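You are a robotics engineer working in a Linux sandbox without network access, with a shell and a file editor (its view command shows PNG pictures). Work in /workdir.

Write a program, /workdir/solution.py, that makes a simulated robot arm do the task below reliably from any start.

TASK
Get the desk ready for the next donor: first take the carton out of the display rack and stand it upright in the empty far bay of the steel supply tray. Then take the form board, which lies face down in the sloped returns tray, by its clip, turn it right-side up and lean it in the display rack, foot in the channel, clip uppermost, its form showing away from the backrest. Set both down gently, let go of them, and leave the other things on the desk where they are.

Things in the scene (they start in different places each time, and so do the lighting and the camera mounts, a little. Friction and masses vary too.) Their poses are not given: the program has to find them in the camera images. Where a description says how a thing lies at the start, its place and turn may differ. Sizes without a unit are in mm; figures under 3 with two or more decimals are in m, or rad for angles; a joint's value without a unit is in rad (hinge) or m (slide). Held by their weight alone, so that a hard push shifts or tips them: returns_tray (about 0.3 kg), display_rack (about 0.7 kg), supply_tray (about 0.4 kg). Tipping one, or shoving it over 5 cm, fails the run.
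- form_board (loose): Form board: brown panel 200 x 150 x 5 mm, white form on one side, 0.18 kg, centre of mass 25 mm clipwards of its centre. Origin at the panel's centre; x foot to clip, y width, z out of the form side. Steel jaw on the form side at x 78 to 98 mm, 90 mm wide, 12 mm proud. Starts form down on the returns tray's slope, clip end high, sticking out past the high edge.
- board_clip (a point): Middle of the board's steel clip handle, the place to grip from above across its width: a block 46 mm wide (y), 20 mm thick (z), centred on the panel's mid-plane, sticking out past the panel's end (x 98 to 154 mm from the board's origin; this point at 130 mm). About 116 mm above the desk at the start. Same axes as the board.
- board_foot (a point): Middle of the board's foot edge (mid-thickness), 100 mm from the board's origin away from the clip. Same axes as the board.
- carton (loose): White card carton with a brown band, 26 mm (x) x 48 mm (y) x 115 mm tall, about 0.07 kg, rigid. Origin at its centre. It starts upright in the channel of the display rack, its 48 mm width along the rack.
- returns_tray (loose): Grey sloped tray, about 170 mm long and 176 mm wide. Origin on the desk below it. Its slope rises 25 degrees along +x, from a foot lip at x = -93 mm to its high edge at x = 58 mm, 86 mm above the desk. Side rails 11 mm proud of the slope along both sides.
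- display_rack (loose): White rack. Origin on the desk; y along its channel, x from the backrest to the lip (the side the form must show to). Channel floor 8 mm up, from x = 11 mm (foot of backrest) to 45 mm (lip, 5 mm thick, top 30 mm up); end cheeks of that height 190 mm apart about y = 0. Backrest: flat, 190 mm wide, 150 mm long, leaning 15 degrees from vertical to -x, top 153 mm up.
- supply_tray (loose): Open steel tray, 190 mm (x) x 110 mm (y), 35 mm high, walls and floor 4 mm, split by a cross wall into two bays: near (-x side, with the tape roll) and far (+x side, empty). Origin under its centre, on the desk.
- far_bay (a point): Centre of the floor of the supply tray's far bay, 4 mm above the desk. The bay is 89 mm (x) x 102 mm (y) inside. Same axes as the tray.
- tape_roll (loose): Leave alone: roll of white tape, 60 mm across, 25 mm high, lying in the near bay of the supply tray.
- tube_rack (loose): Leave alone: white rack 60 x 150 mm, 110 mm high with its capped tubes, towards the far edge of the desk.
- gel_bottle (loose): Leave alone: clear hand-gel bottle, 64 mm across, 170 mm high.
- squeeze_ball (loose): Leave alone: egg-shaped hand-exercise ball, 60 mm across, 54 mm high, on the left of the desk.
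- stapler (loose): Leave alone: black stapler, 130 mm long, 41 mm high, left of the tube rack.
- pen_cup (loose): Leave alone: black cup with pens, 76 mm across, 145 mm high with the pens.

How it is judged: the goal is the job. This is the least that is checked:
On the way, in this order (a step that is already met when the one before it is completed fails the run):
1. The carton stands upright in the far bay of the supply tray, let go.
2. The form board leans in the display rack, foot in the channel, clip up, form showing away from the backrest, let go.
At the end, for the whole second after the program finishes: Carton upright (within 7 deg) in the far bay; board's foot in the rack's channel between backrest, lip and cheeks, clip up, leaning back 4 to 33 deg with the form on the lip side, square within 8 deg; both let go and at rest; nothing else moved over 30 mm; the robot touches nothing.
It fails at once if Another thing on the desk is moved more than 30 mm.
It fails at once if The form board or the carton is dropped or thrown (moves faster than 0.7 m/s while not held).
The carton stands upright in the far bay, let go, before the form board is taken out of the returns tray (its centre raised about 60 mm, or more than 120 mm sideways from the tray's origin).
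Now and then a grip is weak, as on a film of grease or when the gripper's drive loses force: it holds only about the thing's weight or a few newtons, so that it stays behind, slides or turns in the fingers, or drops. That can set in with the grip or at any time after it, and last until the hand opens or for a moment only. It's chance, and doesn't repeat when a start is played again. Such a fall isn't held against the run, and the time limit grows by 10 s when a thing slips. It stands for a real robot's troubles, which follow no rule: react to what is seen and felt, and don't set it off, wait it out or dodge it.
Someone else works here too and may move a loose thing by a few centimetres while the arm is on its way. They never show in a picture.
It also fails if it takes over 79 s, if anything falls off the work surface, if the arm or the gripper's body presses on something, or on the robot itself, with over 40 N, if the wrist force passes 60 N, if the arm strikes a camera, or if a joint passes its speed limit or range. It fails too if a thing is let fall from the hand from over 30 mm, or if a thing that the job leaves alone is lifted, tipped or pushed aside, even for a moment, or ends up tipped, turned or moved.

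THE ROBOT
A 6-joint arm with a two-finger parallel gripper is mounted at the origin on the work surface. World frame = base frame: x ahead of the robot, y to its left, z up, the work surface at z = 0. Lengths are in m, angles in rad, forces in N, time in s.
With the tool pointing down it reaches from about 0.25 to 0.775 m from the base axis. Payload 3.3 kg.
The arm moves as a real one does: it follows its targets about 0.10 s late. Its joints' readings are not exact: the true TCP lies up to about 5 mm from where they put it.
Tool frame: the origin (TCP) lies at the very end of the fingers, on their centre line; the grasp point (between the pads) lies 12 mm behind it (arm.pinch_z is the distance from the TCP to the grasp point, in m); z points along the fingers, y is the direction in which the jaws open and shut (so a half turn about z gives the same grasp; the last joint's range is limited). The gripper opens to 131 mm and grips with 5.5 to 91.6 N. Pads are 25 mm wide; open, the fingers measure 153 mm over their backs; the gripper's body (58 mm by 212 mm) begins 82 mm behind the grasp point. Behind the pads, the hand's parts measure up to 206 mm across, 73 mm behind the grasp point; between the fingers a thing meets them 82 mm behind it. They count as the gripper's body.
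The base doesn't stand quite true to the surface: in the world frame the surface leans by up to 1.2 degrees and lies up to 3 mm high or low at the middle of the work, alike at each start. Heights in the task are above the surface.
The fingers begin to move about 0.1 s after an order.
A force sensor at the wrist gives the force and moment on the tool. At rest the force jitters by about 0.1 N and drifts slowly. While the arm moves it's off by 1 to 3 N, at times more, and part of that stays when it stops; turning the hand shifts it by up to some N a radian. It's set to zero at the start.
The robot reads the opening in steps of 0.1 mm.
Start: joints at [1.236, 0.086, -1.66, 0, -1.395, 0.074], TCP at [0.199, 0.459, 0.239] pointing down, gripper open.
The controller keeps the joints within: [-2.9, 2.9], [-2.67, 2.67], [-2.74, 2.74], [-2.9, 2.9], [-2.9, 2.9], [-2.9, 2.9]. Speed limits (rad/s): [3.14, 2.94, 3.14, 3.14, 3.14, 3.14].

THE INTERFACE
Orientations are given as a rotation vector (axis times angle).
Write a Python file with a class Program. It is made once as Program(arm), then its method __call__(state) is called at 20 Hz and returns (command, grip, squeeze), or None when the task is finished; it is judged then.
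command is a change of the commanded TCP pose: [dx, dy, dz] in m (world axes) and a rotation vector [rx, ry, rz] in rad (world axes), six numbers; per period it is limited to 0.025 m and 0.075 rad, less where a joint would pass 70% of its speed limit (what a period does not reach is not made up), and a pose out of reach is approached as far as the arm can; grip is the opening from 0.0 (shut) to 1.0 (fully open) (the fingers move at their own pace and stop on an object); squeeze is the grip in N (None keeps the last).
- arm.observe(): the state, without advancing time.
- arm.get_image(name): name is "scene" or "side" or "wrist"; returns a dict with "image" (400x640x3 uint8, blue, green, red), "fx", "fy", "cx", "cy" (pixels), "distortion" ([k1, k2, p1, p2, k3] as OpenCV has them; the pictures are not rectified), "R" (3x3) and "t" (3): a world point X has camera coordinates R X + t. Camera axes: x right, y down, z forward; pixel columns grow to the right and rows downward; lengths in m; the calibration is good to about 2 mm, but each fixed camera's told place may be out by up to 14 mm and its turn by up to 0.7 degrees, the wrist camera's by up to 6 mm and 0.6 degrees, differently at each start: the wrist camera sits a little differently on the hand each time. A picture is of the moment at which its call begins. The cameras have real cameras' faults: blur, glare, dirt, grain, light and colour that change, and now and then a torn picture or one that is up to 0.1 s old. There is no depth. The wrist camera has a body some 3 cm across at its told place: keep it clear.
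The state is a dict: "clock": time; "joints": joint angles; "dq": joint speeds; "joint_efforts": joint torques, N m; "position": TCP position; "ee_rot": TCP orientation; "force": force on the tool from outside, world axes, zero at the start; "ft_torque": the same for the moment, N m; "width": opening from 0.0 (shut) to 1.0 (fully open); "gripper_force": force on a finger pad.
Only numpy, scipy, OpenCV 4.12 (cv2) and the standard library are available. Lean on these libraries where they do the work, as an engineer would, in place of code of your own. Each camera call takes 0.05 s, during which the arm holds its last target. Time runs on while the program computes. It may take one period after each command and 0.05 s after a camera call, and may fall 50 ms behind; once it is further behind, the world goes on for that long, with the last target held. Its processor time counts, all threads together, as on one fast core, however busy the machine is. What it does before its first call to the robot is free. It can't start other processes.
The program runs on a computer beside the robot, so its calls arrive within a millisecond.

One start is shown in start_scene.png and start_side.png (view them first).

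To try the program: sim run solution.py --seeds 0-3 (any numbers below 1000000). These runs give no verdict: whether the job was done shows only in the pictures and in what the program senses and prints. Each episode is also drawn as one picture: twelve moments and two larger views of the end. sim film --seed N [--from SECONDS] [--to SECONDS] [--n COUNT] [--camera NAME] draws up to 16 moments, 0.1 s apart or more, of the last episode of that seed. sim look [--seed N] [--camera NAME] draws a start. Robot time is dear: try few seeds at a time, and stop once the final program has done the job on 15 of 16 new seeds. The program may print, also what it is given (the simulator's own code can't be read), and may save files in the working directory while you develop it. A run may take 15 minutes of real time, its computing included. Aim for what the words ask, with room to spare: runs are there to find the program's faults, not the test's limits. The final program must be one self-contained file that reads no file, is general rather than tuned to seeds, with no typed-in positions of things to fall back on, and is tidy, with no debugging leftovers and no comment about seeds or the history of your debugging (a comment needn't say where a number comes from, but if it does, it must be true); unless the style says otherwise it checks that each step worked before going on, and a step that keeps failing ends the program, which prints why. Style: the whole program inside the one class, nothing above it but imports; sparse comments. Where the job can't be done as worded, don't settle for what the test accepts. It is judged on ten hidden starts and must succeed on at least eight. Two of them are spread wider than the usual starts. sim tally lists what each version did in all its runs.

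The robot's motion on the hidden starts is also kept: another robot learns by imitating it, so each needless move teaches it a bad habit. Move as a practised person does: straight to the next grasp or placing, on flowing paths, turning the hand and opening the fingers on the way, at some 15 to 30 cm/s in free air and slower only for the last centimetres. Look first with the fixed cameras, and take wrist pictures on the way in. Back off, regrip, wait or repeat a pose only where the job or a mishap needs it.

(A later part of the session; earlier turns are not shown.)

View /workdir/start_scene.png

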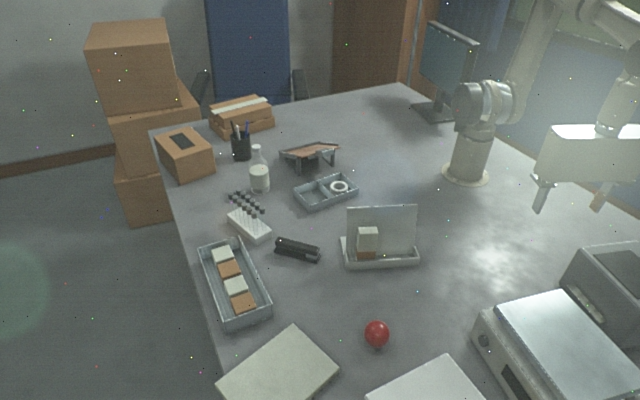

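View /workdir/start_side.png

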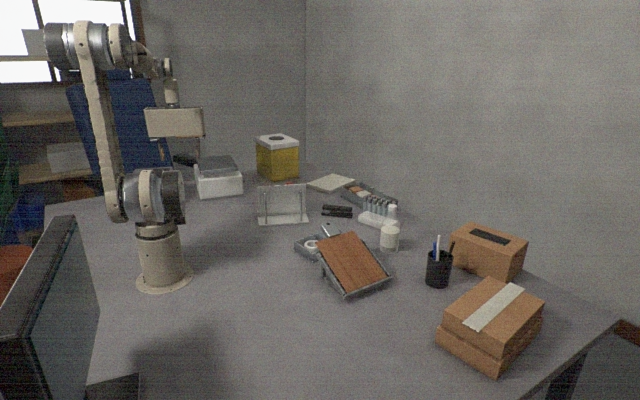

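```bash
cd /workdir && wc -l solution.py && sed -n 1,640p solution.py
```

```bash
cd /workdir && sed -n 640,1300p solution.py
```

```text
1273 solution.py
from copy import deepcopy
from itertools import cycle, product
from types import SimpleNamespace

import cv2
import numpy as np
from scipy.interpolate import interp1d
from scipy.optimize import least_squares
from scipy.spatial.transform import Rotation


class Program:
    """Stands the carton in the supply tray, then leans the form board in the display rack.

    Things are found by matching their shapes to edges and colours; one Kalman filter holds
    their poses and the cameras' mounting errors. Poses are 4x4 matrices. The carton and the
    board have their origin at the grip, z towards their top and y along their width.
    """

    CAMERAS = ("scene", "side", "wrist")
    TRACKED = ("rack", "tray", "returns", "carton", "board")
    PERIOD = 0.05
    OPENING = 0.131
    DESK_PLANE = np.array([-0.016, 0.001, 0.0115])  # the surface leans: z = a x + b y + c
    UP = np.array([0.0, 0.0, 1.0])

    EDGE_NOISE = 2.0  # pixels
    PICTURE_JITTER = np.array([0.0007] * 3 + [0.001] * 3)
    STANDING = (0.015, 0.015, 0.002, 0.008, 0.008, 0.1)
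    TUMBLED = (0.012, 0.012, 0.01, 0.12, 0.12, 0.12)
    GRIPPED = (0.001, 0.0005, 0.001, 0.005, 0.01, 0.005)
    CREEPING = (0.0003, 0.0001, 0.0003, 0.001, 0.005, 0.001)
    SLIPPED = (0.005, 0.0005, 0.005, 0.01, 0.1, 0.01)
    RELEASED = (0.004, 0.004, 0.003, 0.03, 0.03, 0.03)
    DRIFT = (0.0007, 0.0007, 0.0003, 0.0005, 0.0005, 0.003)

    CARRIERS = {"carton": "rack", "returns": "board", "tape": "tray"}  # what moves with what
    HOLDERS = {"carton": "tray", "board": "rack"}
    FOOT = {"carton": 0.100, "board": 0.230}  # below the grip
    SQUEEZE = {"carton": (35.0, 7.0), "board": (80.0, 50.0)}  # carrying, setting down
    SPANS = {"carton": {0: 0.048, 1: 0.026, 2: 0.048, 3: 0.026},  # by quarter turns of the hand
             "board": {0: 0.046, 2: 0.046}}

    JOINT_RANGE = np.array([2.9, 2.67, 2.74, 2.9, 2.9, 2.9])
    SPEED, TURN_RATE, JOINT_RATE, ACCELERATION, CREEP = 0.28, 0.95, 1.35, 0.7, 0.016
    REACH = 0.853  # shoulder to wrist
    ATTEMPTS = 4

    class Mishap(Exception):
        """A step did not work."""

    class Slip(Mishap):
        """The thing in the hand has shifted."""

    def __init__(self, arm):
        cv2.setNumThreads(1)
        self.arm = arm
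        self.build_shapes()
        self.rectifiers, self.mount, self.first_views = {}, None, []
        self.poses = {"fingers": np.eye(4)}
        self.covariance = np.eye(6 * len(self.CAMERAS + self.TRACKED))
        self.believe("wrist", np.eye(4), [0.003] * 3 + [0.006] * 3)
        self.seen = {}  # when each thing was last seen
        self.sighted = set()  # things that the wrist camera has seen
        self.strayed = set()  # things no longer where they started
        self.held, self.span = None, 0.0
        self.opening, self.squeeze = self.OPENING, 20.0
        self.source, self.picked_at = None, None
        self.seated, self.shares, self.slipping = None, ([], []), False
        self.forces, self.trail = [], []
        self.steps = self.run()

    def __call__(self, state):
        self.sense(state)
        self.forces = self.forces[-11:] + [np.array(state["force"])]
        self.trail = self.trail[-2:] + [(self.now, self.tool)]
        return next(self.steps, None)

    def sense(self, state):
        self.state, self.now = state, state["clock"]
        self.tool = self.pose(state["position"], state["ee_rot"])
        self.width = state["width"] * self.OPENING

    # ---------------------------------------------------------------- the job

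    def run(self):
        self.target = self.coordinates(self.tool)
        try:
            self.first_look()
            for name in ("carton", "board"):
                yield from self.transfer(name)
            if not self.confirm("carton", self.fixed_views()):
                self.relocate("carton", [self.poses["carton"]], self.fixed_views())
            if not self.in_place("carton"):
                yield from self.transfer("carton")
            print("Done: the carton stands in the far bay and the board leans in the rack.")
        except self.Mishap as mishap:
            print(f"Stopped: {mishap}.")

    def first_look(self):
        self.calibrate_wrist(self.picture("wrist"))
        for attempt in range(3):
            self.first_views = self.fixed_views(2 + attempt)
            missing = self.survey(deepcopy(self.first_views))
            if not missing:
                return
        raise self.Mishap("could not find the " + " and the ".join(missing))

    def transfer(self, name):
        for _ in range(self.ATTEMPTS):
            try:
                yield from self.pick(name)
                yield from self.place(name)
                return
            except self.Mishap as mishap:
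                print(f"{self.now:.1f} s: {mishap}.")
            yield from self.recover(name)
            if self.in_place(name):
                yield from self.withdraw()
                return
        raise self.Mishap(f"the {name} is not in its place after {self.ATTEMPTS} attempts")

    def pick(self, name):
        grasp, self.span, end = self.choose_grasp(name)
        watched = ["rack", name] if name == "carton" and name not in self.strayed else [name]
        self.opening = self.span + self.slack(name)
        if np.linalg.norm((end - self.target) * (1, 1, 0.05, 0.05, 0.05, 0.05)) < 0.012:
            route = np.linspace(self.target, end, 30)
        else:
            route = self.plan(end, self.approach(end), grasping=name)
        yield from self.follow(route, lambda: self.poses[name] @ grasp, self.watch(watched), name)
        yield from self.grip(name)

    def grip(self, name):
        self.opening, self.squeeze = self.span + 0.004, self.SQUEEZE[name][0]
        yield from self.hold(2)
        self.align_cameras()
        self.opening = 0.0
        for _ in range(25):
            before = self.width
            yield from self.hold(1)
            if self.width < self.span - 0.005:
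                break
            if abs(self.width - before) < 0.0003 and self.state["gripper_force"] > 0.7 * self.squeeze:
                break
        else:
            raise self.Mishap(f"the grip on the {name} is weak")
        if abs(self.width - self.span) > 0.005:
            raise self.Mishap(f"the fingers missed the {name}")
        # The jaws centre the thing and turn it square to themselves.
        T = np.linalg.inv(self.tool) @ self.poses[name]
        across = T[:3, np.abs(T[1, :3]).argmax()]
        self.source, self.picked_at = self.poses[name], self.target
        self.believe(name, self.nudged(T, (0, -T[1, 3], 0),
                                       np.cross(across * np.sign(across[1]), (0, 1, 0))), self.GRIPPED)
        self.seat(name)

    def place(self, name):
        for _ in range(6):
            try:
                yield from self.deliver(name)
                break
            except self.Slip as slip:
                print(f"{self.now:.1f} s: {slip}.")
            yield from self.measure_in_hand(name)
            if not self.differ(self.where(name), self.source, 0.07, 0.35):
                yield from self.put_back(name)
                raise self.Mishap(f"put the {name} back for a new grip")
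        else:
            raise self.Mishap(f"the {name} keeps slipping")
        yield from self.release()
        self.strayed.add(name)
        if name == "board":
            yield from self.withdraw()
        views = [self.picture(c) for c in (self.CAMERAS if name == "board" else ["wrist"])]
        if not (self.confirm(name, views) and self.in_place(name)):
            raise self.Mishap(f"the {name} did not stay in its place")

    def deliver(self, name):
        grasp = np.linalg.inv(self.poses[name])
        _, turn, end, above = self.choose_destination(name, grasp, self.target)
        yield from self.follow(
            self.plan(end, above),
            lambda: self.destination(name, turn)[0] @ np.linalg.inv(self.poses[name]),
            self.watch([self.HOLDERS[name]], fixed=name == "board"),
            "tray" if name == "carton" else None, landing=True)
        yield from self.touch_down()

    def put_back(self, name):
        """Returns a thing to where it was taken from, held loosely enough to settle there."""
        end = self.picked_at.copy()
        tip, R = self.tool_frames(end)
        end[:3] += self.source[:3, 3] + 0.002 * self.UP - tip - R @ self.poses[name][:3, 3]
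        self.squeeze = 0.3 * self.SQUEEZE[name][0]
        over = np.r_[end[:2], self.target[2], end[3:]]
        yield from self.follow(np.vstack([self.bend(self.target, over, (over + 2 * end) / 3),
                                          np.linspace((over + 2 * end) / 3, end, 12)]))
        yield from self.release()

    def touch_down(self):
        """Creeps down until the thing's support is felt, then takes the pressure off."""
        free = np.median(self.forces, 0)[2]
        for _ in range(round(0.025 / (self.CREEP * self.PERIOD))):
            if self.forces[-1][2] - free > 1.8:
                yield from self.send(self.coordinates(self.tool, self.target[3]))
                return
            self.check_hold()
            yield from self.send(self.target - np.r_[self.UP, 0, 0, 0] * self.CREEP * self.PERIOD)
        print(f"{self.now:.1f} s: no touch was felt under the {self.held}.")

    def release(self):
        if self.held:
            name, T, self.held = self.held, self.where(self.held), None
            self.believe(name, T, self.RELEASED)
        self.opening = self.span + 0.03
        for _ in range(20):
            yield from self.hold(1)
            if self.width > self.span + 0.012:
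                return

    def withdraw(self):
        ends = np.array([self.target + np.r_[0.065 * self.UP, 0, 0, 0], self.approach(self.target)])
        yield from self.follow(np.linspace(self.target, ends[self.strain(ends).argmin()], 30))

    def recover(self, name):
        """Frees the hand after a mishap and finds out where the thing is now."""
        yield from self.send(self.coordinates(self.tool, self.target[3]))
        was_held = self.held
        if was_held and self.width > self.span - 0.008:
            raise self.Mishap(f"the {name} is still in the hand and cannot be set down")
        yield from self.release()
        yield from self.hold(6 if was_held else 1)
        guesses = [self.source, self.poses[name]] if was_held else [self.poses[name]]
        if not was_held:
            yield from self.withdraw()
        for _ in range(2):
            views = self.fixed_views()
            for holder in self.HOLDERS.values():
                self.track(holder, views)
            if self.relocate(name, guesses, views):
                return
            yield from self.withdraw()
        raise self.Mishap(f"the {name} is nowhere to be seen")

    def destination(self, name, turn):
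        """The thing's pose just short of resting in its place, and upright above that place."""
        if name == "carton":
            foot = self.poses["tray"] @ self.pose((0.0465, 0, 0.004), (0, 0, turn * np.pi / 2))
            lean = 0.0
        else:
            foot, lean = self.poses["rack"] @ self.pose((0.028, 0, 0.008)), np.radians(19)
        upright = self.pose(self.FOOT[name] * self.UP)
        return (self.nudged(foot @ self.pose(rotvec=(0, -lean, 0)) @ upright, 0.003 * self.UP),
                self.nudged(foot @ upright, 0.08 * self.UP))

    def in_place(self, name):
        T = np.linalg.inv(self.poses[self.HOLDERS[name]]) @ self.poses[name]
        foot = self.apply(T, -self.FOOT[name] * self.UP)
        if name == "carton":
            return (np.abs(foot - (0.0465, 0, 0.004)) < (0.035, 0.04, 0.014)).all() and T[2, 2] > 0.99
        return ((np.abs(foot - (0.028, 0, 0.008)) < (0.022, 0.026, 0.013)).all()
                and T[1, 1] > 0.99 and 0.15 < -T[0, 2] < 0.53)

    # ---------------------------------------------------------------- planning

    def coordinates(self, tool, near=None):
        """A tool pose as grasp point, yaw, pitch and roll; the last two are zero pointing down."""
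        point = self.apply(tool, -self.arm.pinch_z * self.UP)
        angles = Rotation.from_matrix(tool[:3, :3] * (1, -1, -1)).as_euler("ZYX")
        near = np.arctan2(point[1], point[0]) if near is None else near
        angles[0] = near + self.wrapped(angles[0] - near)
        return np.r_[point, angles]

    def tool_frames(self, route):
        R = Rotation.from_euler("ZYX", route[..., 3:]).as_matrix() * (1, -1, -1)
        return route[..., :3] + self.arm.pinch_z * R[..., 2], R

    def backed_off(self, point, distance):
        return point - np.r_[self.tool_frames(point)[1][:, 2] * distance, 0, 0, 0]

    def approach(self, point):
        """Where a grasp is entered from: above it, with the hand not yet fully tilted."""
        return (self.backed_off(point, 0.04) + np.r_[0.05 * self.UP, 0, 0, 0]) * (1, 1, 1, 1, 0.7, 1)

    def wrist_from_shoulder(self, route):
        tip, R = self.tool_frames(route)
        return tip - 0.3482 * R[..., 2] - 0.279 * self.UP

    def joints_along(self, route):
        """Inverse kinematics, elbow up, and the distance from shoulder to wrist."""
        upper, fore = 0.3918, 0.4722
        R = self.tool_frames(route)[1]
        wrist = centre = self.wrist_from_shoulder(route)
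        for _ in range(4):  # the wrist's sideways offset depends on the joints themselves
            radius, reach = np.hypot(*centre.T[:2]), np.linalg.norm(centre, axis=1)
            q1 = np.arctan2(centre[:, 1], centre[:, 0]) - np.arctan2(0.0135, radius)
            bend = np.arccos(np.clip((reach ** 2 - upper ** 2 - fore ** 2) / (2 * upper * fore), -1, 1))
            q2 = (np.arctan2(radius, centre[:, 2])
                  - np.arctan2(fore * np.sin(bend), upper + fore * np.cos(bend)))
            forearm = Rotation.from_euler("ZY", np.c_[q1, q2 + bend])
            M = forearm.inv().as_matrix() @ R
            q4 = np.arctan2(M[:, 1, 2], M[:, 0, 2])
            centre = wrist + 0.0504 * forearm.apply(np.c_[-np.sin(q4), np.cos(q4), 0 * q4])
        near = q1 - route[:, 3]
        q6 = near + self.wrapped(np.arctan2(-M[:, 2, 1], M[:, 2, 0]) - near)
        return np.c_[q1, q2, -bend, q4, -np.arccos(np.clip(M[:, 2, 2], -1, 1)), q6], reach

    def strain(self, route):
        """How far each pose lies outside the arm's comfortable range, roughly in metres."""
        joints, reach = self.joints_along(route)
        over = np.c_[np.abs(joints) - self.JOINT_RANGE + 0.15, np.abs(joints[:, 4] + 1.3) - 0.95]
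        return np.maximum(np.c_[0.2 * over, reach - self.REACH + 0.016, 0.26 - reach], 0).max(1)

    def slack(self, name):
        return 0.026 if name in self.strayed else 0.046

    def clearance(self, route, width, ignore=None, load=None):
        """Least distance, at each pose, from the hand and its load to the desk and all on it."""
        points = [self.apply(T, shape.points) for shape, T in self.hand_parts(np.eye(4), width)]
< truncated lines 321-373 >
...0, 1, 24, False)[:, None]
        return (1 - u) ** 2 * start + 2 * u * (1 - u) * corner + u ** 2 * end

    def plan(self, end, above, grasping=None):
        """The lowest rounded arch from here to `end`, by way of `above`, that clears everything."""
        start, up = self.target, np.r_[self.UP, 0, 0, 0]
        width = self.span + (self.slack(grasping) if grasping else 0)
        hemmed_in = self.clearance(start[None], self.width, load=self.held)[0] < 0.025
        clear = start + 0.035 * hemmed_in * up
        routes = []
        for rise, fall in product((0.03 * hemmed_in, 0.06, 0.1, 0.14, 0.18, 0.22),
                                  (0, 0.04, 0.08, 0.12, 0.16)):
            a, b = clear + rise * up, above + fall * up
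            leave, middle, arrive = clear + 0.3 * rise * up, (a + b) / 2, (b + end) / 2
            route = np.vstack([np.linspace(start, leave, 12, False), self.bend(leave, a, middle),
                               self.bend(middle, b, arrive), np.linspace(arrive, end, 25)])
            lengths = np.linalg.norm(np.diff(route[:, :3], axis=0), axis=1)
            # The clear bottle is not always found; then a load goes above its height if it can.
            risk = 0.01 if self.held and "bottle" not in self.poses and min(rise, fall) < 0.12 else 0
            routes.append((route, np.r_[0, np.cumsum(lengths + 1e-9)], risk))
        best, least = None, np.inf
        for route, along, risk in sorted(routes, key=lambda r: r[1][-1]):
            for spacing in (0.05, 0.012):
                probe = interp1d(along, route, axis=0)(np.arange(0, along[-1], spacing))
                away = np.minimum(*(np.linalg.norm(probe[:, :3] - p[:3], axis=1) for p in (start, end)))
                lack = (np.minimum(0.25 * away - 0.007, 0.028)
                        - self.clearance(probe, width, grasping, self.held))
                fault = risk + lack[away > 0.01].max(initial=0) + 0.5 * self.strain(probe).max()
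                if fault > least - 0.001:
                    break
            else:
                best, least = route, fault
                if fault < 0.002:
                    break
        return best

    # ---------------------------------------------------------------- motion

    def send(self, point):
        excess = self.joints_along(point[None])[1][0] - self.REACH
        if excess > 0:  # at full stretch the elbow could flip over
            wrist = self.wrist_from_shoulder(point)
            point = point - np.r_[wrist * excess / np.linalg.norm(wrist), 0, 0, 0]
        (p0, R0), (p1, R1) = self.tool_frames(self.target), self.tool_frames(point)
        turn = Rotation.from_matrix(R1 @ R0.T).as_rotvec()
        share = 1 / max(np.linalg.norm(p1 - p0) / 0.0245, np.linalg.norm(turn) / 0.074, 1)
        command = np.r_[p1 - p0, turn] * share
        tool = self.pose(p0)
        tool[:3, :3] = R0
        self.target = self.coordinates(self.nudged(tool, command[:3], command[3:]), point[3])
        yield command, self.opening / self.OPENING, self.squeeze

    def hold(self, periods):
        for _ in range(periods):
            yield from self.send(self.target)

    def timetable(self, route, final_speed):
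        """Times for a route's points, within the speed limits and slow near its end."""
        moves = np.diff(route, axis=0)
        metres = np.linalg.norm(np.diff(self.tool_frames(route)[0], axis=0), axis=1)
        joints = np.abs(self.wrapped(np.diff(self.joints_along(route)[0], axis=0))).max(1)
        length = 1e-7 + np.maximum(metres, self.SPEED * np.maximum(
            np.linalg.norm(moves[:, 3:], axis=1) / self.TURN_RATE, joints / self.JOINT_RATE))
        heading = moves[:, :3] / length[:, None]
        bend = np.linalg.norm(np.diff(heading, axis=0), axis=1) * 2 / (length[1:] + length[:-1])
        left = np.cumsum(length[::-1])[::-1][1:]
        speed = np.minimum(np.sqrt(1.2 * self.ACCELERATION / (bend + 1e-9)), 0.016 + 3.8 * left)
        speed = np.r_[0, np.minimum(speed, self.SPEED), final_speed]
        for v, ds in ((speed, length), (speed[::-1], length[::-1])):
            for i, step in enumerate(ds):
                v[i + 1] = min(v[i + 1], np.sqrt(v[i] ** 2 + 2 * self.ACCELERATION * step))
        return np.r_[0, np.cumsum(2 * length / (speed[1:] + speed[:-1]))]

    def follow(self, route, goal=None, watcher=None, needed=None, landing=False):
        """Runs along a route, bending its end towards `goal()` as the watcher refines that."""
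        times = self.timetable(route, self.CREEP if landing else 0.0)
        route_at = interp1d(times, route, axis=0)
        t, pace, waited = 0.0, 1.0, 0.0
        eased, offset, lag = np.zeros((3, 6))
        rest, exposing, exposed = self.forces[-1], False, False
        while t < times[-1] or np.linalg.norm(lag) > 0.001:
            # A picture holds the arm for a period, which the steps on either side make up.
            dt = self.PERIOD * (1.5 if exposing or exposed else 1)
            left = np.linalg.norm(route[-1, :3] - route_at(t)[:3])
            if goal:
                wanted = self.coordinates(goal(), route[-1, 3]) - route[-1]
                limit = dt * np.repeat((0.11, 0.35), 3)
                eased = eased + np.clip(0.5 * (wanted - eased), -limit, limit)
                offset = offset + 0.5 * (eased - offset)
                lag = (wanted - offset) * np.repeat((1, 0.1), 3)
            unseen = needed and 0.035 < left < 0.075 and self.now - self.seen.get(needed, -9) > 1.0
            stall = unseen or np.linalg.norm(lag) > 0.004 + 0.25 * max(left - 0.04, 0)
            trouble = self.held and (self.slipping or self.width < self.span - 0.008)
            pace = np.clip(pace + (-0.3 if stall or trouble else 0.2), 0, 1)
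            if trouble and pace == 0:
                self.check_hold()
                raise self.Slip(f"the {self.held} is slipping in the fingers")
            if landing and left < 0.008:  # a lighter grip gives way at the touch
                self.squeeze = self.SQUEEZE[self.held][1]
            waited += dt * stall
            if unseen and waited > 1.2:
                if self.held:
                    self.track(needed, self.fixed_views(2), reach=0.12)
                if self.now - self.seen.get(needed, -9) > 1.0:
                    raise self.Mishap(f"the cameras cannot make out the {needed}")
                needed = None
            t = min(t + pace * dt, times[-1])
            yield from self.send(route_at(t) + offset * min(2 * t / times[-1], 1) ** 2)
            if landing and left < 0.012 and self.forces[-1][2] - np.median(self.forces, 0)[2] > 4:
                return
            pushes = np.linalg.norm(self.forces[-3:] - rest, axis=1)
            if pushes[-1] > 10 or pushes.min() > 6.5:
                yield from self.back_away()
            exposed = exposing
            exposing = watcher is not None and (left > 0.015 or exposed) and next(watcher)

    def back_away(self):
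        """Gives way to an unexpected contact and reports it."""
        push = np.r_[self.forces[-1] / np.linalg.norm(self.forces[-1]), 0, 0, 0]
        here = self.coordinates(self.tool, self.target[3])
        for distance in np.linspace(0.004, 0.016, 5):
            yield from self.send(here + distance * push)
        if self.held:
            raise self.Slip(f"the {self.held} met something on the way")
        raise self.Mishap("the hand met something on the way")

    def check_hold(self):
        if self.held and self.width < self.span - 0.008:
            raise self.Mishap(f"the {self.held} slipped out of the fingers")

    # ---------------------------------------------------------------- tracking

    def picture(self, camera, count=1):
        self.sense(self.arm.observe())
        return self.develop(camera, [self.arm.get_image(camera) for _ in range(count)], self.width)

    def fixed_views(self, count=1):
        return [self.picture(camera, count) for camera in ("scene", "side")]

    def watch(self, names, fixed=False):
        """Does one period's share of the looking; yields whether the next share takes a picture."""
        views = {}
        for camera in cycle(("wrist", "scene", "wrist", "side") if fixed else ("wrist",)):
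            while not (self.held or self.in_view(names[-1])):
                yield False
            yield True
            views[camera] = view = self.picture(camera)
            if self.held:
                self.check_in_hand(view)
                self.blank(view, [(self.shapes[self.held], self.where(self.held, view.tool))], 0.002)
            for name in names:
                yield False
                if not fixed:
                    self.track(name, [view])
                elif camera != "wrist" and len(views) == 3:
                    self.track(name, [views["scene"], views["side"]])
            yield False

    def in_view(self, name):
        x, y, z = self.apply(np.linalg.inv(self.tool @ self.mount), self.poses[name][:3, 3])
        return abs(x) < 0.8 * z and -0.55 * z < y < 0.35 * z

    def track(self, name, views, reach=0.056):
        """Updates a standing thing from new views, allowing that someone has moved it."""
        old, wrist = self.poses[name], views[0].camera == "wrist"
        least, exposed = (30, 0.55) if name == "carton" else (70, 0.25)
        if wrist and self.exposure(name, views[0]) < exposed or self.support(name, views)[1] < least:
            return
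        unsure = self.TUMBLED if name in self.strayed else self.STANDING
        first = wrist and name not in self.sighted
        near = self.search_near(name, views, old, 0.014 if first else 0.004, 0.03, 0.002)[1]
        if name == "carton" and name not in self.strayed:
            far = self.search_channel(self.poses["rack"], views)[1]
        else:
            far = self.search_near(name, views, old, reach, 4 * reach)[1]
        best = self.trial(name, views, near, unsure if first else None)
        if self.differ(far, near, 0.004, 0.04):
            rival = self.trial(name, views, far, unsure)
            if rival.plain and rival.share > max(best.share + 0.03, 0.62) and rival.score > 1.08 * best.score:
                best = rival
        if best.share < 0.5 or best.amount < least or first and not best.plain:
            return
        self.adopt(best)
        new = self.poses[name]
        for rider, carrier in self.CARRIERS.items():
            if carrier == name and rider != self.held and not self.strayed & {name, rider}:
                if rider not in self.sighted or self.differ(new, old, 0.008, 0.07):
                    self.poses[rider] = new @ np.linalg.inv(old) @ self.poses[rider]
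        self.seen[name] = self.now
        if wrist:
            self.sighted.add(name)

    def exposure(self, name, view):
        """The share of a thing's outline that is in the picture and not behind anything."""
        edges = self.measure_edges(name, view)
        return edges.exposed if edges else 0.0

    def adopt(self, outcome):
        self.poses, self.covariance = outcome.poses, outcome.covariance

    def trial(self, name, views, T, sigma=None):
        """The outcome of a fit started at T, not yet adopted; a sigma discards the old belief."""
        before = dict(self.poses), self.covariance.copy()
        if sigma:
            self.believe(name, T, sigma)
        self.loosen(name, self.CREEPING if name == self.held else self.DRIFT)
        prior = dict(self.poses), self.covariance
        self.fit([name], views, {name: T})
        T = self.poses[name]
        self.poses, self.covariance = prior
        self.fit([name], views, {name: T})
        share, amount = self.support(name, views)
        score = self.scores(name, views, [self.where(name, views[-1].tool)], np.zeros((1, 3)), 0.002, 200)
        evidence = score.item() + 0.5 * min(self.brownness(name, views), 0.7)
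        outcome = SimpleNamespace(poses=self.poses, covariance=self.covariance, share=share,
                                  amount=amount, score=score.item(), plain=evidence > 0.5)
        self.poses, self.covariance = before
        return outcome

    def align_cameras(self):
        """Corrects the fixed cameras so that they see things where the wrist camera found them."""
        names = [n for n in ("rack", "tray", "board") if n not in self.strayed]
        if not self.sighted & set(names):
            return
        views = self.fixed_views()
        shifts = {n: (self.poses[n] - self.search_near(n, views, self.poses[n], 0.024, 0, 0.006)[1])[:3, 3]
                  for n in names}
        shift = np.median([shifts[n] for n in names if n in self.sighted], 0)
        guesses = {v.camera: self.nudged(self.poses[v.camera], shift @ v.told[:3, :3]) for v in views}
        for name in self.solids.keys() & self.poses.keys():
            if not self.sighted & {name, self.CARRIERS.get(name)}:
                (guesses if name in self.TRACKED else self.poses)[name] = self.nudged(self.poses[name], shift)
        self.fit([n for n in names if np.linalg.norm(shifts[n] - shift * (n in self.sighted)) < 0.009],
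                 views, guesses)

    def check_in_hand(self, view):
        """Follows slow creep in the fingers, and flags a slip when the thing is not where it was."""
        name, wrist = self.held, view.camera == "wrist"
        if not wrist:  # the picture may be a little older than the arm's reading
            then, earlier = self.trail[0]
            rate = self.difference(earlier, view.tool) / (self.now - then)
            tools = [self.nudged(view.tool, *(rate * age).reshape(2, 3)) for age in np.arange(9) / 80]
            view.tool = tools[self.scores(name, [view], [self.where(name, tool) for tool in tools],
                                          np.zeros((1, 3)), 0.003).argmax()]
        outcome = self.trial(name, [view], self.poses[name])
        if outcome.amount < 20:
            return
        shares = self.shares[wrist]
        shares.append(outcome.share)
        enough = 0.68 * max(np.median(shares), 0.7)
        if outcome.share > max(enough, 0 if wrist else 0.75):
            self.adopt(outcome)
        doubts = 2 if wrist else 3
        if (len(shares) >= doubts and max(shares[-doubts:]) < enough
                or self.differ(self.poses[name], self.seated, 0.007, 0.08)):
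            self.slipping = True

    def measure_in_hand(self, name):
        """Finds, with all cameras, how a thing that has slipped now sits in the fingers."""
        for _ in range(5):
            yield from self.hold(3)
            self.check_hold()
            old, views = self.poses[name], [self.picture(camera) for camera in self.CAMERAS]
            T = self.search_near(name, views, self.where(name), 0.02, 1.3, 0.005, self.tool[:3, 1])[1]
            outcome = self.trial(name, views, np.linalg.inv(self.tool) @ T, self.SLIPPED)
            if outcome.share > 0.5:
                self.adopt(outcome)
                if not self.differ(self.poses[name], old, 0.004, 0.04):
                    break
```

```text
                    break
        self.seat(name)

    def seat(self, name):
        self.held, self.seated, self.shares, self.slipping = name, self.poses[name], ([], []), False

    def confirm(self, name, views):
        """Refits a thing where it is thought to be; false if the pictures do not show it there."""
        starts = self.poses[name], self.search_near(name, views, self.poses[name], 0.012, 0, 0.004)[1]
        outcome = max((self.trial(name, views, T, self.RELEASED) for T in starts), key=lambda o: o.share)
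        if outcome.share > 0.5:
            self.adopt(outcome)
        return outcome.share > 0.5

    def relocate(self, name, guesses, fixed):
        """Looks for a thing at the guessed poses, then lying anywhere around the last of them."""
        views = fixed + [self.picture("wrist")]

        def best_of(poses, searched):
            found = sorted((self.search_free(name, searched, T) for T in poses), key=lambda f: -f[0])
            return max((self.trial(name, views, T, self.TUMBLED) for _, T in found[:3]),
                       key=lambda o: o.score * o.share)

        best = best_of([self.search_near(name, views, T, 0.04, 0.2)[1] for T in guesses], views)
        if best.share < 0.75 or not best.plain:
            fresh = [self.changes(*pair) for pair in zip(views, self.first_views)] + views[2:]
            grain = self.FOOT[name] / 20 + 0.005
            places = self.grid(self.spread(0.3, grain), self.spread(0.3, grain))
            places = places[np.linalg.norm(places, axis=1) < 0.3] + guesses[-1][:3, 3] * (1, 1, 0)
            found = self.search_desk(name, fresh, self.resting_poses(name), places, grain, 6)
            best = max(best, best_of([T for _, T in found], fresh), key=lambda o: o.score * o.share)
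        if best.share < 0.58 or not best.plain:
            return False
        self.adopt(best)
        self.sighted.discard(name)
        if self.differ(self.poses[name], guesses[0], 0.06, 0.25):
            self.strayed.add(name)
        return True

    def changes(self, view, first):
        """A copy of a fixed view without what was there from the start."""
        view = deepcopy(view)
        known = (view.edges * first.edges).sum(2) / ((view.edges ** 2).sum(2) + 0.01)
        view.edges *= 1 - 0.7 * np.clip(known, 0, 1)[..., None]
        view.colour[..., 0] *= 1 - 0.7 * np.clip(first.colour[..., 0], 0, 1)
        view.blurred = {}
        return view

    def resting_poses(self, name):
        """Ways a fallen thing may lie, flat or propped up, centred over the origin."""
        if name == "carton":
            ways = [(pitch, roll) for pitch in (70, 90, 110) for roll in (0, 90)] + [(0, 0)]
        else:
            ways = [(pitch, roll + face) for face in (0, 180) for pitch, roll in (
                (25, 0), (45, 0), (62, 0), (76, 0), (87, 0), (102, 0), (85, 20), (85, -20))]
        poses = []
        for way, yaw in product(ways, range(0, 360, 15)):
            T = self.pose(rotvec=Rotation.from_euler("ZYZ", (yaw, *way), degrees=True).as_rotvec())
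            points = self.apply(T, self.shapes[name].points)
            poses.append(self.nudged(T, -np.r_[points.mean(0)[:2], points[:, 2].min()]))
        return poses

    # ---------------------------------------------------------------- geometry

    @staticmethod
    def pose(p=(0, 0, 0), rotvec=(0, 0, 0)):
        T = np.eye(4)
        T[:3, :3] = cv2.Rodrigues(np.array(rotvec, float))[0]
        T[:3, 3] = p
        return T

    def nudged(self, T, shift=(0, 0, 0), rotvec=(0, 0, 0)):
        """T shifted, and turned about its own origin, in its parent's axes."""
        out = self.pose(rotvec=rotvec) @ T
        out[:3, 3] = T[:3, 3] + shift
        return out

    @staticmethod
    def apply(T, points):
        return points @ T[:3, :3].T + T[:3, 3]

    @staticmethod
    def difference(A, B):
        """The shift and turn that nudge B to A."""
        return np.r_[A[:3, 3] - B[:3, 3], Rotation.from_matrix(A[:3, :3] @ B[:3, :3].T).as_rotvec()]

    def differ(self, A, B, shift, turn):
        return bool((np.linalg.norm(self.difference(A, B).reshape(2, 3), axis=1) > (shift, turn)).any())

    @staticmethod
    def wrapped(angle):
        return (angle + np.pi) % (2 * np.pi) - np.pi

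    @staticmethod
    def spread(reach, step):
        n = round(reach / step)
        return np.arange(-n, n + 1) * step

    @staticmethod
    def grid(xs, ys, zs=(0.0,)):
        return np.stack(np.meshgrid(xs, ys, zs), -1).reshape(-1, 3)

    def desk_height(self, p):
        return p[..., :2] @ self.DESK_PLANE[:2] + self.DESK_PLANE[2]

    def level(self, yaw=0.0):
        a, b, _ = self.DESK_PLANE
        return self.pose(rotvec=(b, -a, 0)) @ self.pose(rotvec=(0, 0, yaw))

    # ---------------------------------------------------------------- shapes

    def shape(self, boxes=(), lines=(), drums=(), tints=(), spacing=10):
        """Boxes are (x0, x1, y0, y1, z0, z1[, frame]), drums (radius, z0, z1), all in mm.

        A tint is (points, weight of brownness there, weight of brightness there).
        """
        frames, halves, segments = [], [], []
        for box in boxes:
            span = np.reshape(box[:6], (3, 2)) / 1000
            frame = (box[6] if len(box) > 6 else np.eye(4)) @ self.pose(span.mean(1))
            half = np.ptp(span, axis=1) / 2
            frames.append(frame)
            halves.append(half)
            for axis, s, t in product(range(3), (-1, 1), (-1, 1)):
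                ends = np.roll([[-1, s, t], [1, s, t]], axis, 1) * half
                probes = np.roll(self.grid([0], [-5e-5, 5e-5], [-5e-5, 5e-5]), axis, 1)
                segments.append((*self.apply(frame, ends), probes @ frame[:3, :3].T, None))
        shape = SimpleNamespace(frames=np.reshape(frames, (-1, 4, 4)),
                                halves=np.reshape(halves, (-1, 3)))
        segments += [(*np.divide(line, 1000), None, None) for line in lines]
        turns = np.linspace(0, 2 * np.pi, 17)
        ring = np.c_[np.cos(turns), np.sin(turns), 0 * turns]
        for (r, z0, z1), i in product(np.divide(drums, 1000), range(16)):
            a, b = r * ring[i], r * ring[i + 1]
            segments.append((a + z1 * self.UP, b + z1 * self.UP, None, None))
            segments.append((a + z0 * self.UP, a + z1 * self.UP, None, ring[i]))
        rows = []
        for a, b, probes, normal in segments:
            n = round(np.linalg.norm(b - a) * 1000 / spacing - 0.1)
            if n == 0:
                continue
            points = a + np.outer(np.arange(n) + 0.5, b - a) / n
            if probes is not None:  # no edge shows where two boxes join flush
                inside = self.distance((points[:, None] + probes).reshape(-1, 3), shape) < 0
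                points = points[inside.reshape(-1, 4).sum(1) % 2 == 1]
            rows += [np.r_[p, (b - a) / n, (0, 0, 0) if normal is None else normal] for p in points]
        shape.points, shape.steps, shape.normals = np.hsplit(np.array(rows), 3)
        rows = [np.r_[p / 1000, brown, bright] for points, brown, bright in tints for p in points]
        shape.spots, shape.tints = np.hsplit(np.reshape(rows, (-1, 5)), [3])
        return shape

    def build_shapes(self):
        grid, span, sides = self.grid, np.linspace, (-1, 1)
        back = self.pose((0.011, 0, 0.008), (0, -np.radians(15), 0))
        slope = self.pose((0.058, 0, 0.086), (0, -np.radians(25), 0))
        ring = np.array([(np.cos(a), np.sin(a), 0) for a in span(0, 2 * np.pi, 12, False)])
        band = np.r_[grid([-13.5, 13.5], span(-18, 18, 4), [-74, -65, -56]),
                     grid([-7, 7], [-24.5, 24.5], [-74, -65, -56])]
        self.shapes = {
            "rack": self.shape(
                [(-76, 50, -100, 100, 0, 8), (45, 50, -100, 100, 8, 30),
                 (-5, 0, -95, 95, 0, 150, back)] + [(11, 45, 95 * s, 100 * s, 8, 30) for s in sides],
                [[(-63, y, 8), (-32, y, 135)] for y in (-77, -72, 72, 77)]),
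            "tray": self.shape(
                [(-95, 95, -55, 55, 0, 4)] + [(-95, 95, 51 * s, 55 * s, 4, 35) for s in sides]
                + [(x - 2, x + 2, -51, 51, 4, 35) for x in (-93, 0, 93)]),
            "returns": self.shape(
                [(-167, 0, -86, 86, -4, 0, slope), (-171, -167, -86, 86, -4, 16, slope)]
                + [(-167, 0, 82 * s, 86 * s, 0, 11, slope) for s in sides], spacing=14),
            "carton": self.shape(
                [(-13, 13, -24, 24, -100, 15), (-13.3, 13.3, -24.3, 24.3, -79, -51)],
                tints=[(band, 1, 0), (band + (0, 0, 33), -1, 0)], spacing=5),
            "board": self.shape(
                [(-2.5, 2.5, -75, 75, -230, -30), (-10, 10, -23, 23, -32, 24),
                 (2.5, 14.5, -45, 45, -52, -32), (2.5, 2.8, -68.5, 68.5, -226, -59)],
                tints=[(grid([3], [-68, -56, 56, 68], [-38, -45, -52]), 1, 0),
                       (grid([3], span(-58, 58, 4), span(-216, -68, 5)), -1, 0.5),
                       (grid([-3], span(-68, 68, 6), span(-222, -38, 7)), 1, 0),
                       (grid([-3], [-85, 85], span(-222, -38, 6)), -1, 0),
                       (grid([-3], span(-68, 68, 5), [-240, -20]), -1, 0)], spacing=7),
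            "tape": self.shape(drums=[(30, 19, 29), (18, 29, 29)],
                               tints=[(ring * 24 + (0, 0, 29), 0, 1), (ring * 7 + (0, 0, 29), 0, -1)]),
            "bottle": self.shape(
                drums=[(31, 12, 81), (15, 152, 170)], spacing=7,
                tints=[(grid([-12, 12], [-12, 12], [30, 50, 75]), 0, 1),
                       (grid([0], [0], [155, 160, 165, 170]), 0, 1)]),
            "cup": self.shape(drums=[(38, 0, 95)],
                              tints=[(grid([-20, 20], [-20, 20], [15, 45, 75]), 0, -1)]),
            "tubes": self.shape(
                [(-30, 30, -75, 75, 0, 28)],
                tints=[(grid([-22, 22], span(-65, 65, 6), [31]), 0, 1),
                       (grid([-13, 13], span(-56, 56, 5), [104]), 0, -2)]),
            "stapler": self.shape([(-64, 64, -15, 15, 0, 38)],
                                  tints=[(grid(span(-55, 55, 6), [-8, 8], [39]), 0, -1)]),
            "ball": self.shape(drums=[(29, 17, 35)], tints=[(ring * 15 + (0, 0, 27), -3, 0)]),
            "fingers": self.shape(lines=[
                np.multiply(line, (1, s, 1)) for s in sides for line in (
                    [(11.8, 65.5, -5), (-13.2, 65.5, -5)], [(-13.2, 65.5, -5), (-10.7, 65.5, -30)],
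                    [(11.8, 65.2, -7), (11.8, 64.3, -53)], [(11.8, 71, -7), (11.8, 75.8, -80)],
                    [(11.8, 66, -7), (11.8, 71, -7)], [(25.8, 0, -104.5), (25.8, 25, -104.5)])],
                spacing=3),
        }
        hulls = {"tape": (27, 27, 29), "bottle": (33, 33, 173), "cup": (40, 40, 148),
                 "tubes": (33, 78, 113), "stapler": (65, 20, 41), "ball": (28, 28, 54)}
        self.solids = {name: self.shapes[name] for name in self.TRACKED}
        self.solids.update({name: self.shape([(-x, x, -y, y, 0, z)], spacing=40)
                            for name, (x, y, z) in hulls.items()})
        self.palm = self.shape([(-27, 27, -106, 106, -165, -101), (-23, 23, -103, 103, -101, -87),
                                (-40, 40, -40, 40, -380, -200), (55, 92, -25, 11, -203, -187)],
                               spacing=35)
        self.finger = self.shape([(-12.5, 12.5, -5, 5, -85, 0)], spacing=15)
        self.carton_in_rack = self.pose((0.028, 0, 0.108))
        self.board_in_returns = self.pose((0.1145, 0, 0.1155), (0, np.radians(65), 0))

    def hand_parts(self, tool, width):
        return [(self.palm, tool)] + [(self.finger, tool @ self.pose((0, s * (width / 2 + 0.005), 0)))
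                                      for s in (-1, 1)]

    @staticmethod
    def merged(parts):
        return SimpleNamespace(frames=np.concatenate([T @ shape.frames for shape, T in parts]),
                               halves=np.concatenate([shape.halves for shape, _ in parts]))

    @staticmethod
    def in_boxes(points, solid):
        """Coordinates of the points in each box, indexed (box, axis, point)."""
        inverse = np.linalg.inv(solid.frames)
        return inverse[:, :3, :3] @ points.T + inverse[:, :3, 3:]

    def distance(self, points, solid):
        d = np.abs(self.in_boxes(points, solid)) - solid.halves[..., None]
        return (np.sqrt((np.maximum(d, 0) ** 2).sum(1)) + np.minimum(d.max(1), 0)).min(0)

    def in_sight(self, points, eye, solid, margin=-0.0004):
        start = self.in_boxes(points, solid)
        rate = 1 / (self.in_boxes(eye[None], solid) - start + 1e-12)
        middle, half = -start * rate, (solid.halves[..., None] + margin) * np.abs(rate)
        enter, leave = (middle - half).max(1), (middle + half).min(1)
        return ~((enter < leave) & (leave > 0) & (enter < 0.9)).any(0)

    def outline(self, shape, T, eye):
        """The edge points and tinted spots of a shape at T that face the eye, in the world."""
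        eye = (eye - T[:3, 3]) @ T[:3, :3]
        seen = self.in_sight(np.r_[shape.points, shape.spots], eye, shape)
        edge, spot = np.split(seen, [len(shape.points)])
        edge &= np.abs(shape.normals @ eye) < 0.2 * np.hypot(*eye[:2]) + 1e-9
        return (self.apply(T, shape.points[edge]), shape.steps[edge] @ T[:3, :3].T,
                self.apply(T, shape.spots[spot]), shape.tints[spot])

    # ---------------------------------------------------------------- pictures

    def develop(self, camera, shots, width):
        """Turns pictures of one camera into maps of colour and of edge direction."""
        shot = shots[-1]
        K = np.array([[shot["fx"], 0, shot["cx"]], [0, shot["fy"], shot["cy"]], [0, 0, 1]])
        if camera not in self.rectifiers:
            self.rectifiers[camera] = cv2.initUndistortRectifyMap(
                K, np.array(shot["distortion"]), None, K, shot["image"].shape[1::-1], cv2.CV_16SC2)
        image = sum(s["image"].astype(np.float32) for s in shots) / len(shots) + 10
        image = cv2.remap(image, *self.rectifiers[camera], cv2.INTER_LINEAR,
                          borderMode=cv2.BORDER_REPLICATE)
        image = cv2.log(cv2.GaussianBlur(image, (5, 5), 1.0 if camera == "wrist" else 0.7))
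        sample = image[100:280:5, 100:540:5].reshape(-1, 3)
        grey = sample[np.ptp(sample, axis=1) <= np.quantile(np.ptp(sample, axis=1), 0.6)]
        cast = np.median(grey - grey[:, 1:2], 0) + np.median(grey[:, 1])
        b, g, r = (plane - c for plane, c in zip(cv2.split(image), cast))
        bright, warm = (b + 2 * g + r) / 4, cv2.GaussianBlur(r - b, (3, 3), 0.7) * 0.7
        brown = np.clip(6 * np.minimum(r - g, g - b) - 0.2, 0, 1)
        brown -= np.clip(4 * (r - 2 * g + b - 0.4), 0, 1.5)  # red counts against brown
        (ax, ay), (bx, by) = ([cv2.Sobel(plane, -1, i, 1 - i, scale=1 / 8) for i in (1, 0)]
                              for plane in (bright, warm))
        xx, yy, xy = ax * ax + bx * bx, ay * ay + by * by, ax * ay + bx * by
        energy = xx + yy + 1e-9
        noise = float(np.median(energy[100:280:3, 100:540:3]))
< truncated lines 275-372 >
...     scores = self.scores(name, views, poses, shifts, grain, 70 if len(steps) > 5 else 200)
            i, j = np.unravel_index(scores.argmax(), scores.shape)
            T = self.nudged(poses[i], shifts[j])
            if grain < 0.003:
                return float(scores[i, j]), T
            reach, turn, grain = grain, min(turn, 0.5 * grain / radius), grain / 2

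    def search_channel(self, rack, views):
        """The carton's best (score, pose) along the rack's channel."""
        T = rack @ self.carton_in_rack
        shifts = self.grid(self.spread(0.003, 0.003), self.spread(0.072, 0.002)) @ T[:3, :3].T
        T = self.nudged(T, shifts[self.scores("carton", views, [T], shifts, 0.003, 200).argmax()])
        return self.search_near("carton", views, T, 0.002, 0.08, 0.001)

    def search_free(self, name, views, T):
        """Best (score, pose) near T, free to tilt and rise but not to sink into the desk."""
        points = self.shapes[name].points
        centre = self.pose(points.mean(0))
        for grain, axis in product((0.007, 0.005, 0.003, 0.002), range(3)):
            radius = np.ptp(np.delete(points, axis, 1), axis=0).max() / 2
            poses = [T @ centre @ self.pose(rotvec=np.eye(3)[axis] * k * grain / radius)
                     @ np.linalg.inv(centre) for k in (-1.3, 0, 1.3)]
            shifts = self.grid(*[self.spread(grain, grain)] * 3)
            scores = self.scores(name, views, poses, shifts, grain, 100)
            for row, pose in zip(scores, poses):
                lowest = self.apply(pose, points)[:, 2].min() - self.desk_height(pose[:3, 3])
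                row += 20 * np.minimum(lowest + shifts[:, 2] + 0.004, 0)
            i, j = np.unravel_index(scores.argmax(), scores.shape)
            T = self.nudged(poses[i], shifts[j])
        return float(scores[i, j]), T

    def search_desk(self, name, views, poses, places, grain=0.016, keep=4):
        """The best few (score, pose) of a thing set in any of the poses on any of the places."""
        places = places + np.outer(self.desk_height(places), self.UP)
        scores = self.scores(name, views, poses, places, grain, 50)
        rotations, found = np.array(poses)[:, :3, :3], []
        for _ in range(keep):
            i, j = np.unravel_index(scores.argmax(), scores.shape)
            T = self.nudged(poses[i], places[j])
            found.append(self.search_near(name, views, T, grain, 0.15 * (len(poses) > 1)))
            alike = (rotations * rotations[i]).sum((1, 2)) > 2.7
            scores[np.ix_(alike, np.linalg.norm(places - places[j], axis=1) < 2.1 * grain)] = -np.inf
        return sorted(found, key=lambda f: -f[0])

    # ---------------------------------------------------------------- filter

    def slot(self, name):
        i = 6 * (self.CAMERAS + self.TRACKED).index(name)
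        return slice(i, i + 6)

    def believe(self, name, T, sigma):
        """Sets a pose and its uncertainty (shift, then turn), forgetting what was known of it."""
        k = self.slot(name)
        self.poses[name] = T
        self.covariance[k] = self.covariance[:, k] = 0
        self.covariance[k, k] = np.diag(np.square(sigma))

    def loosen(self, name, sigma):
        self.covariance[self.slot(name), self.slot(name)] += np.diag(np.square(sigma))

    def where(self, name, tool=None):
        if name in (self.held, "fingers"):
            return (self.tool if tool is None else tool) @ self.poses[name]
        return self.poses[name]

    def measure_edges(self, name, view, T=None):
        """For each visible edge point: nearby picture edges, their strengths, and its Jacobian."""
        P, eye = self.projection(view)
        T = self.where(name, view.tool) if T is None else T
        points, steps, _, _ = self.outline(self.shapes[name], T, eye)
        h = self.apply(P, points)
        uv = h[:, :2] / h[:, 2:]
        seen = (h[:, 2] > 0.03) & (uv > 8).all(1) & (uv + 8 < view.planes.shape[1::-1]).all(1)
        if name != "fingers":
            others = [(self.shapes[n], self.where(n, view.tool))
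                      for n in self.TRACKED if n in self.poses and n != name]
            seen &= self.in_sight(points, eye, self.merged(others), -0.001)
            seen &= self.in_sight(points, eye, self.merged(self.hand_parts(view.tool, view.width)),
                                  0.002)
        if seen.sum() < 8:
            return None
        points, uv, depth = points[seen], uv[seen], h[seen, 2]
        flow = (P[:2, :3] - uv[:, :, None] * P[2, :3]) / depth[:, None, None]
        tangent = np.einsum("nij,nj->ni", flow, steps[seen])
        length = np.linalg.norm(tangent, axis=1) + 1e-9
        normal = tangent[:, ::-1] * (1, -1) / length[:, None]
        ticks = self.spread(8, 0.5)
        line = uv[:, None] + ticks[:, None] * normal[:, None]
        profile = sum(cv2.remap(view.planes, np.float32(line + k * tangent[:, None]), None,
                                cv2.INTER_LINEAR, borderMode=cv2.BORDER_REPLICATE)
                      for k in (-0.33, 0, 0.33)) / 3
        slope = np.linalg.norm(profile[:, 2:] - profile[:, :-2], axis=2)
        left, mid, right = slope[:, :-2], slope[:, 1:-1], slope[:, 2:]
        strength = ((mid > left) & (mid >= right)) * mid ** 2 / (mid ** 2 + 4 * view.noise + 3e-5)
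        strength *= (mid / (mid.max(1, keepdims=True) + 1e-9)) ** 0.75
        offsets = ticks[2:-2] + 0.25 * (right - left) / np.maximum(2 * mid - left - right, 1e-6)
        top = np.argsort(-strength, axis=1)[:, :4]

        pull = np.einsum("ni,nij->nj", normal, flow)
        J = np.zeros((len(points), len(self.covariance)))
        R = view.told[:3, :3]
        J[:, self.slot(view.camera)] = -np.c_[pull @ R, np.cross(points - eye, pull) @ R]
        if name != "fingers":
            R = view.tool[:3, :3] if name == self.held else np.eye(3)
            J[:, self.slot(name)] = np.c_[pull @ R, np.cross(points - T[:3, 3], pull) @ R]
        return SimpleNamespace(offsets=np.take_along_axis(offsets, top, 1), J=J,
                               strength=np.take_along_axis(strength, top, 1),
                               weight=np.minimum(length / 5, 1), exposed=seen.mean())

    def brownness(self, name, views):
        """How brown a thing's brown parts look in the best view; 1 if none face a camera."""
        found = []
        for view in views:
            P, eye = self.projection(view)
            _, _, spots, tints = self.outline(self.shapes[name], self.where(name, view.tool), eye)
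            uv = np.float32([self.pixels(P, spots[tints[:, 0] > 0])])
            if uv.size:
                found.append(cv2.remap(view.colour, uv, None, cv2.INTER_LINEAR)[..., 0].mean())
        return max(found, default=1.0)

    def support(self, name, views, T=None):
        """The share of a thing's visible edges that the pictures confirm, and how much is visible."""
        hits = amount = 0.0
        for m in filter(None, (self.measure_edges(name, view, T) for view in views)):
            hits += m.weight @ np.minimum(2 * (m.strength * (np.abs(m.offsets) < 1.5)).max(1), 1)
            amount += m.weight.sum()
        return hits / max(amount, 1), amount

    def fit(self, names, views, guesses=()):
        """Kalman update of things and cameras, with edges assigned softly in a shrinking window."""
        mean, groups = np.zeros(len(self.covariance)), []
        for name, T in dict(guesses).items():
            mean[self.slot(name)] = self.difference(self.poses[name], T)
            self.poses[name] = T
        for view in views:
            parts = list(filter(None, (self.measure_edges(name, view) for name in names)))
            if parts:
                groups.append((view, *(np.concatenate([getattr(m, key) for m in parts])
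                                       for key in ("offsets", "strength", "weight", "J"))))
        if not groups:
            return
        prior = np.linalg.inv(self.covariance)
        change, jitters = np.zeros(len(prior)), np.zeros((len(groups), 6))
        for window in (2.5, 2.0, 1.5, 1.2, 1.0, 1.0):
            information, drive, own = prior.copy(), prior @ mean, []
            for (view, offsets, strength, weight, J), jitter in zip(groups, jitters):
                k = self.slot(view.camera)
                miss = offsets - (J @ change + J[:, k] @ jitter)[:, None]
                odds = strength * np.exp(-0.5 * (miss / window) ** 2)
                odds *= (weight / (odds.sum(1) + 0.15) / self.EDGE_NOISE ** 2)[:, None]
                H, g = (J.T * odds.sum(1)) @ J, J.T @ (odds * offsets).sum(1)
                # Each picture has a small pose error of its own, which is marginalised out.
                spread = np.linalg.inv(H[k, k] + np.diag(self.PICTURE_JITTER ** -2))
                information += H - H[:, k] @ spread @ H[k]
                drive += g - H[:, k] @ spread @ g[k]
                own.append((spread @ g[k], spread @ H[k]))
            change = np.linalg.solve(information, drive)
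            jitters = [a - B @ change for a, B in own]
        self.covariance = np.linalg.inv((information + information.T) / 2)
        for name in self.CAMERAS + self.TRACKED:
            if name in self.poses:
                self.poses[name] = self.nudged(self.poses[name], *change[self.slot(name)].reshape(2, 3))

    # ---------------------------------------------------------------- first look

    def calibrate_wrist(self, view):
        """Finds how the wrist camera sits on the hand from where it sees the open fingers."""
        steps = self.spread(0.007, 0.001)
        shifts = self.grid(steps, steps, self.spread(0.006, 0.0015)) @ self.tool[:3, :3].T
        best = shifts[self.scores("fingers", [view], [self.tool], shifts, 0.002, 200).argmax()]
        self.fit(["fingers"], [view], {"wrist": self.pose(-best @ view.told[:3, :3])})

    def survey(self, views):
        """Finds everything on the desk in the fixed cameras; returns what it is not sure of."""
        desk = self.grid(np.arange(0.22, 0.9, 0.016), np.arange(-0.54, 0.53, 0.016))
        reachable = desk[np.hypot(*desk.T[:2]) < 0.8]
        fine = np.r_[desk, desk + (0.008, 0.008, 0)]
        self.poses = {name: T for name, T in self.poses.items() if name not in self.solids}
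        for view in views:
            self.believe(view.camera, np.eye(4), [0.007] * 3 + [0.006] * 3)

        def find(name, places, turn=0.0, base=np.eye(4), **options):
            poses = [self.level(yaw) @ base for yaw in np.arange(0, turn + 1e-6, np.pi / 14)]
            known = [(solid, self.poses[n]) for n, solid in self.solids.items() if n in self.poses]
            if known:
                places = places[self.distance(places + 0.03 * self.UP, self.merged(known)) > 0.03]
            return self.search_desk(name, views, poses, places, **options)

        def explain(*names):
            for view, name in product(views, names):
                self.erase_edges(view, name)

        def carton_in(rack):
            return self.search_channel(rack, [max(views, key=lambda v: v.told[:3, 3] @ rack[:3, 0])])

        def merit(rack):  # camera by camera, as they do not agree yet
            found = [self.search_near("rack", [view], rack, 0.016, 0.06) for view in views]
            return sum(score for score, _ in found) + 0.5 * max(carton_in(T)[0] for _, T in found)

        self.register(views, {"board": find("board", reachable, 6.2, self.board_in_returns, keep=2)[0][1],
                              "rack": max((T for _, T in find("rack", reachable, 6.2, keep=6)), key=merit)})
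        self.believe("returns", self.poses["board"] @ np.linalg.inv(self.board_in_returns),
                     self.STANDING)
        score, carton = carton_in(self.poses["rack"])
        if score < 0.4:  # hidden: the wrist camera will find it from above the channel's middle
            carton = self.poses["rack"] @ self.carton_in_rack
        self.believe("carton", carton, self.STANDING)
        explain("board", "returns", "rack", "carton")

        # The tray is sought around the tape roll, which also tells its near end.
        around = self.grid(self.spread(0.07, 0.007), self.spread(0.07, 0.007))
        around = around[np.abs(np.linalg.norm(around, axis=1) - 0.048) < 0.02]
        pairs = [(tape_score + 2 * score, tape, tray)
                 for tape_score, tape in find("tape", fine, grain=0.01, keep=8)[:3]
                 for score, tray in find("tray", around + tape[:3, 3] * (1, 1, 0), 3.1, grain=0.007, keep=2)]
        _, self.poses["tape"], tray = max(pairs, key=lambda pair: pair[0])
        tray = self.search_near("tray", views, tray, 0.018, 0.2, 0.003)[1]
        if (self.poses["tape"] - tray)[:3, 3] @ tray[:3, 0] > 0:
            tray = tray @ self.pose(rotvec=(0, 0, np.pi))
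        self.believe("tray", tray, self.STANDING)
        self.fit(self.TRACKED, views)
        explain("tray")

        for name, turn in (("cup", 0), ("ball", 0), ("stapler", 3.1), ("tubes", 3.1), ("bottle", 0)):
            found = find(name, desk, turn) if turn else find(name, fine, grain=0.011)
            if found[0][0] > 0.42:
                self.poses[name] = found[0][1]
                explain(name)
        return [name for name in ("rack", "tray", "board") if self.support(name, views)[0] < 0.58]

    def register(self, views, rough):
        """Fits roughly found things and the fixed cameras, which at first disagree about them."""
        sightings = []
        for (name, T), view in product(rough.items(), views):
            self.believe(name, T, self.STANDING)
            points = self.shapes[name].points[::25]
            T = self.search_near(name, [view], T, 0.06, 0.2, 0.006)[1]
            sightings.append((name, view, points, self.pixels(self.projection(view)[0] @ T, points)))
        names = list(rough) + [view.camera for view in views]
        sigmas = np.array([np.sqrt(np.diag(self.covariance))[self.slot(name)] for name in names])

        def unpack(x):
            return {name: self.nudged(self.poses[name], *step.reshape(2, 3))
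                    for name, step in zip(names, x.reshape(-1, 6) * sigmas)}

        def misses(x):
            poses, out = unpack(x), [x]
            for name, view, points, seen in sightings:
                P = view.K @ np.linalg.inv(view.told @ poses[view.camera])[:3] @ poses[name]
                out.append((self.pixels(P, points) - seen).ravel() * self.breadth(seen) / 40)
            return np.concatenate(out)

        self.fit(rough, views, unpack(least_squares(misses, np.zeros(sigmas.size), max_nfev=4).x))

    def pixels(self, P, points):
        h = self.apply(P, points)
        return h[..., :2] / np.maximum(h[..., 2:], 0.01)

    @staticmethod
    def breadth(pixels):
        """The narrower spread of some pixels, capped; it is small for a thing seen edge on."""
        pixels = pixels - pixels.mean(0)
        return min(np.sqrt(abs(np.linalg.eigvalsh(pixels.T @ pixels / len(pixels))[0]) + 0.1), 9.0)
```

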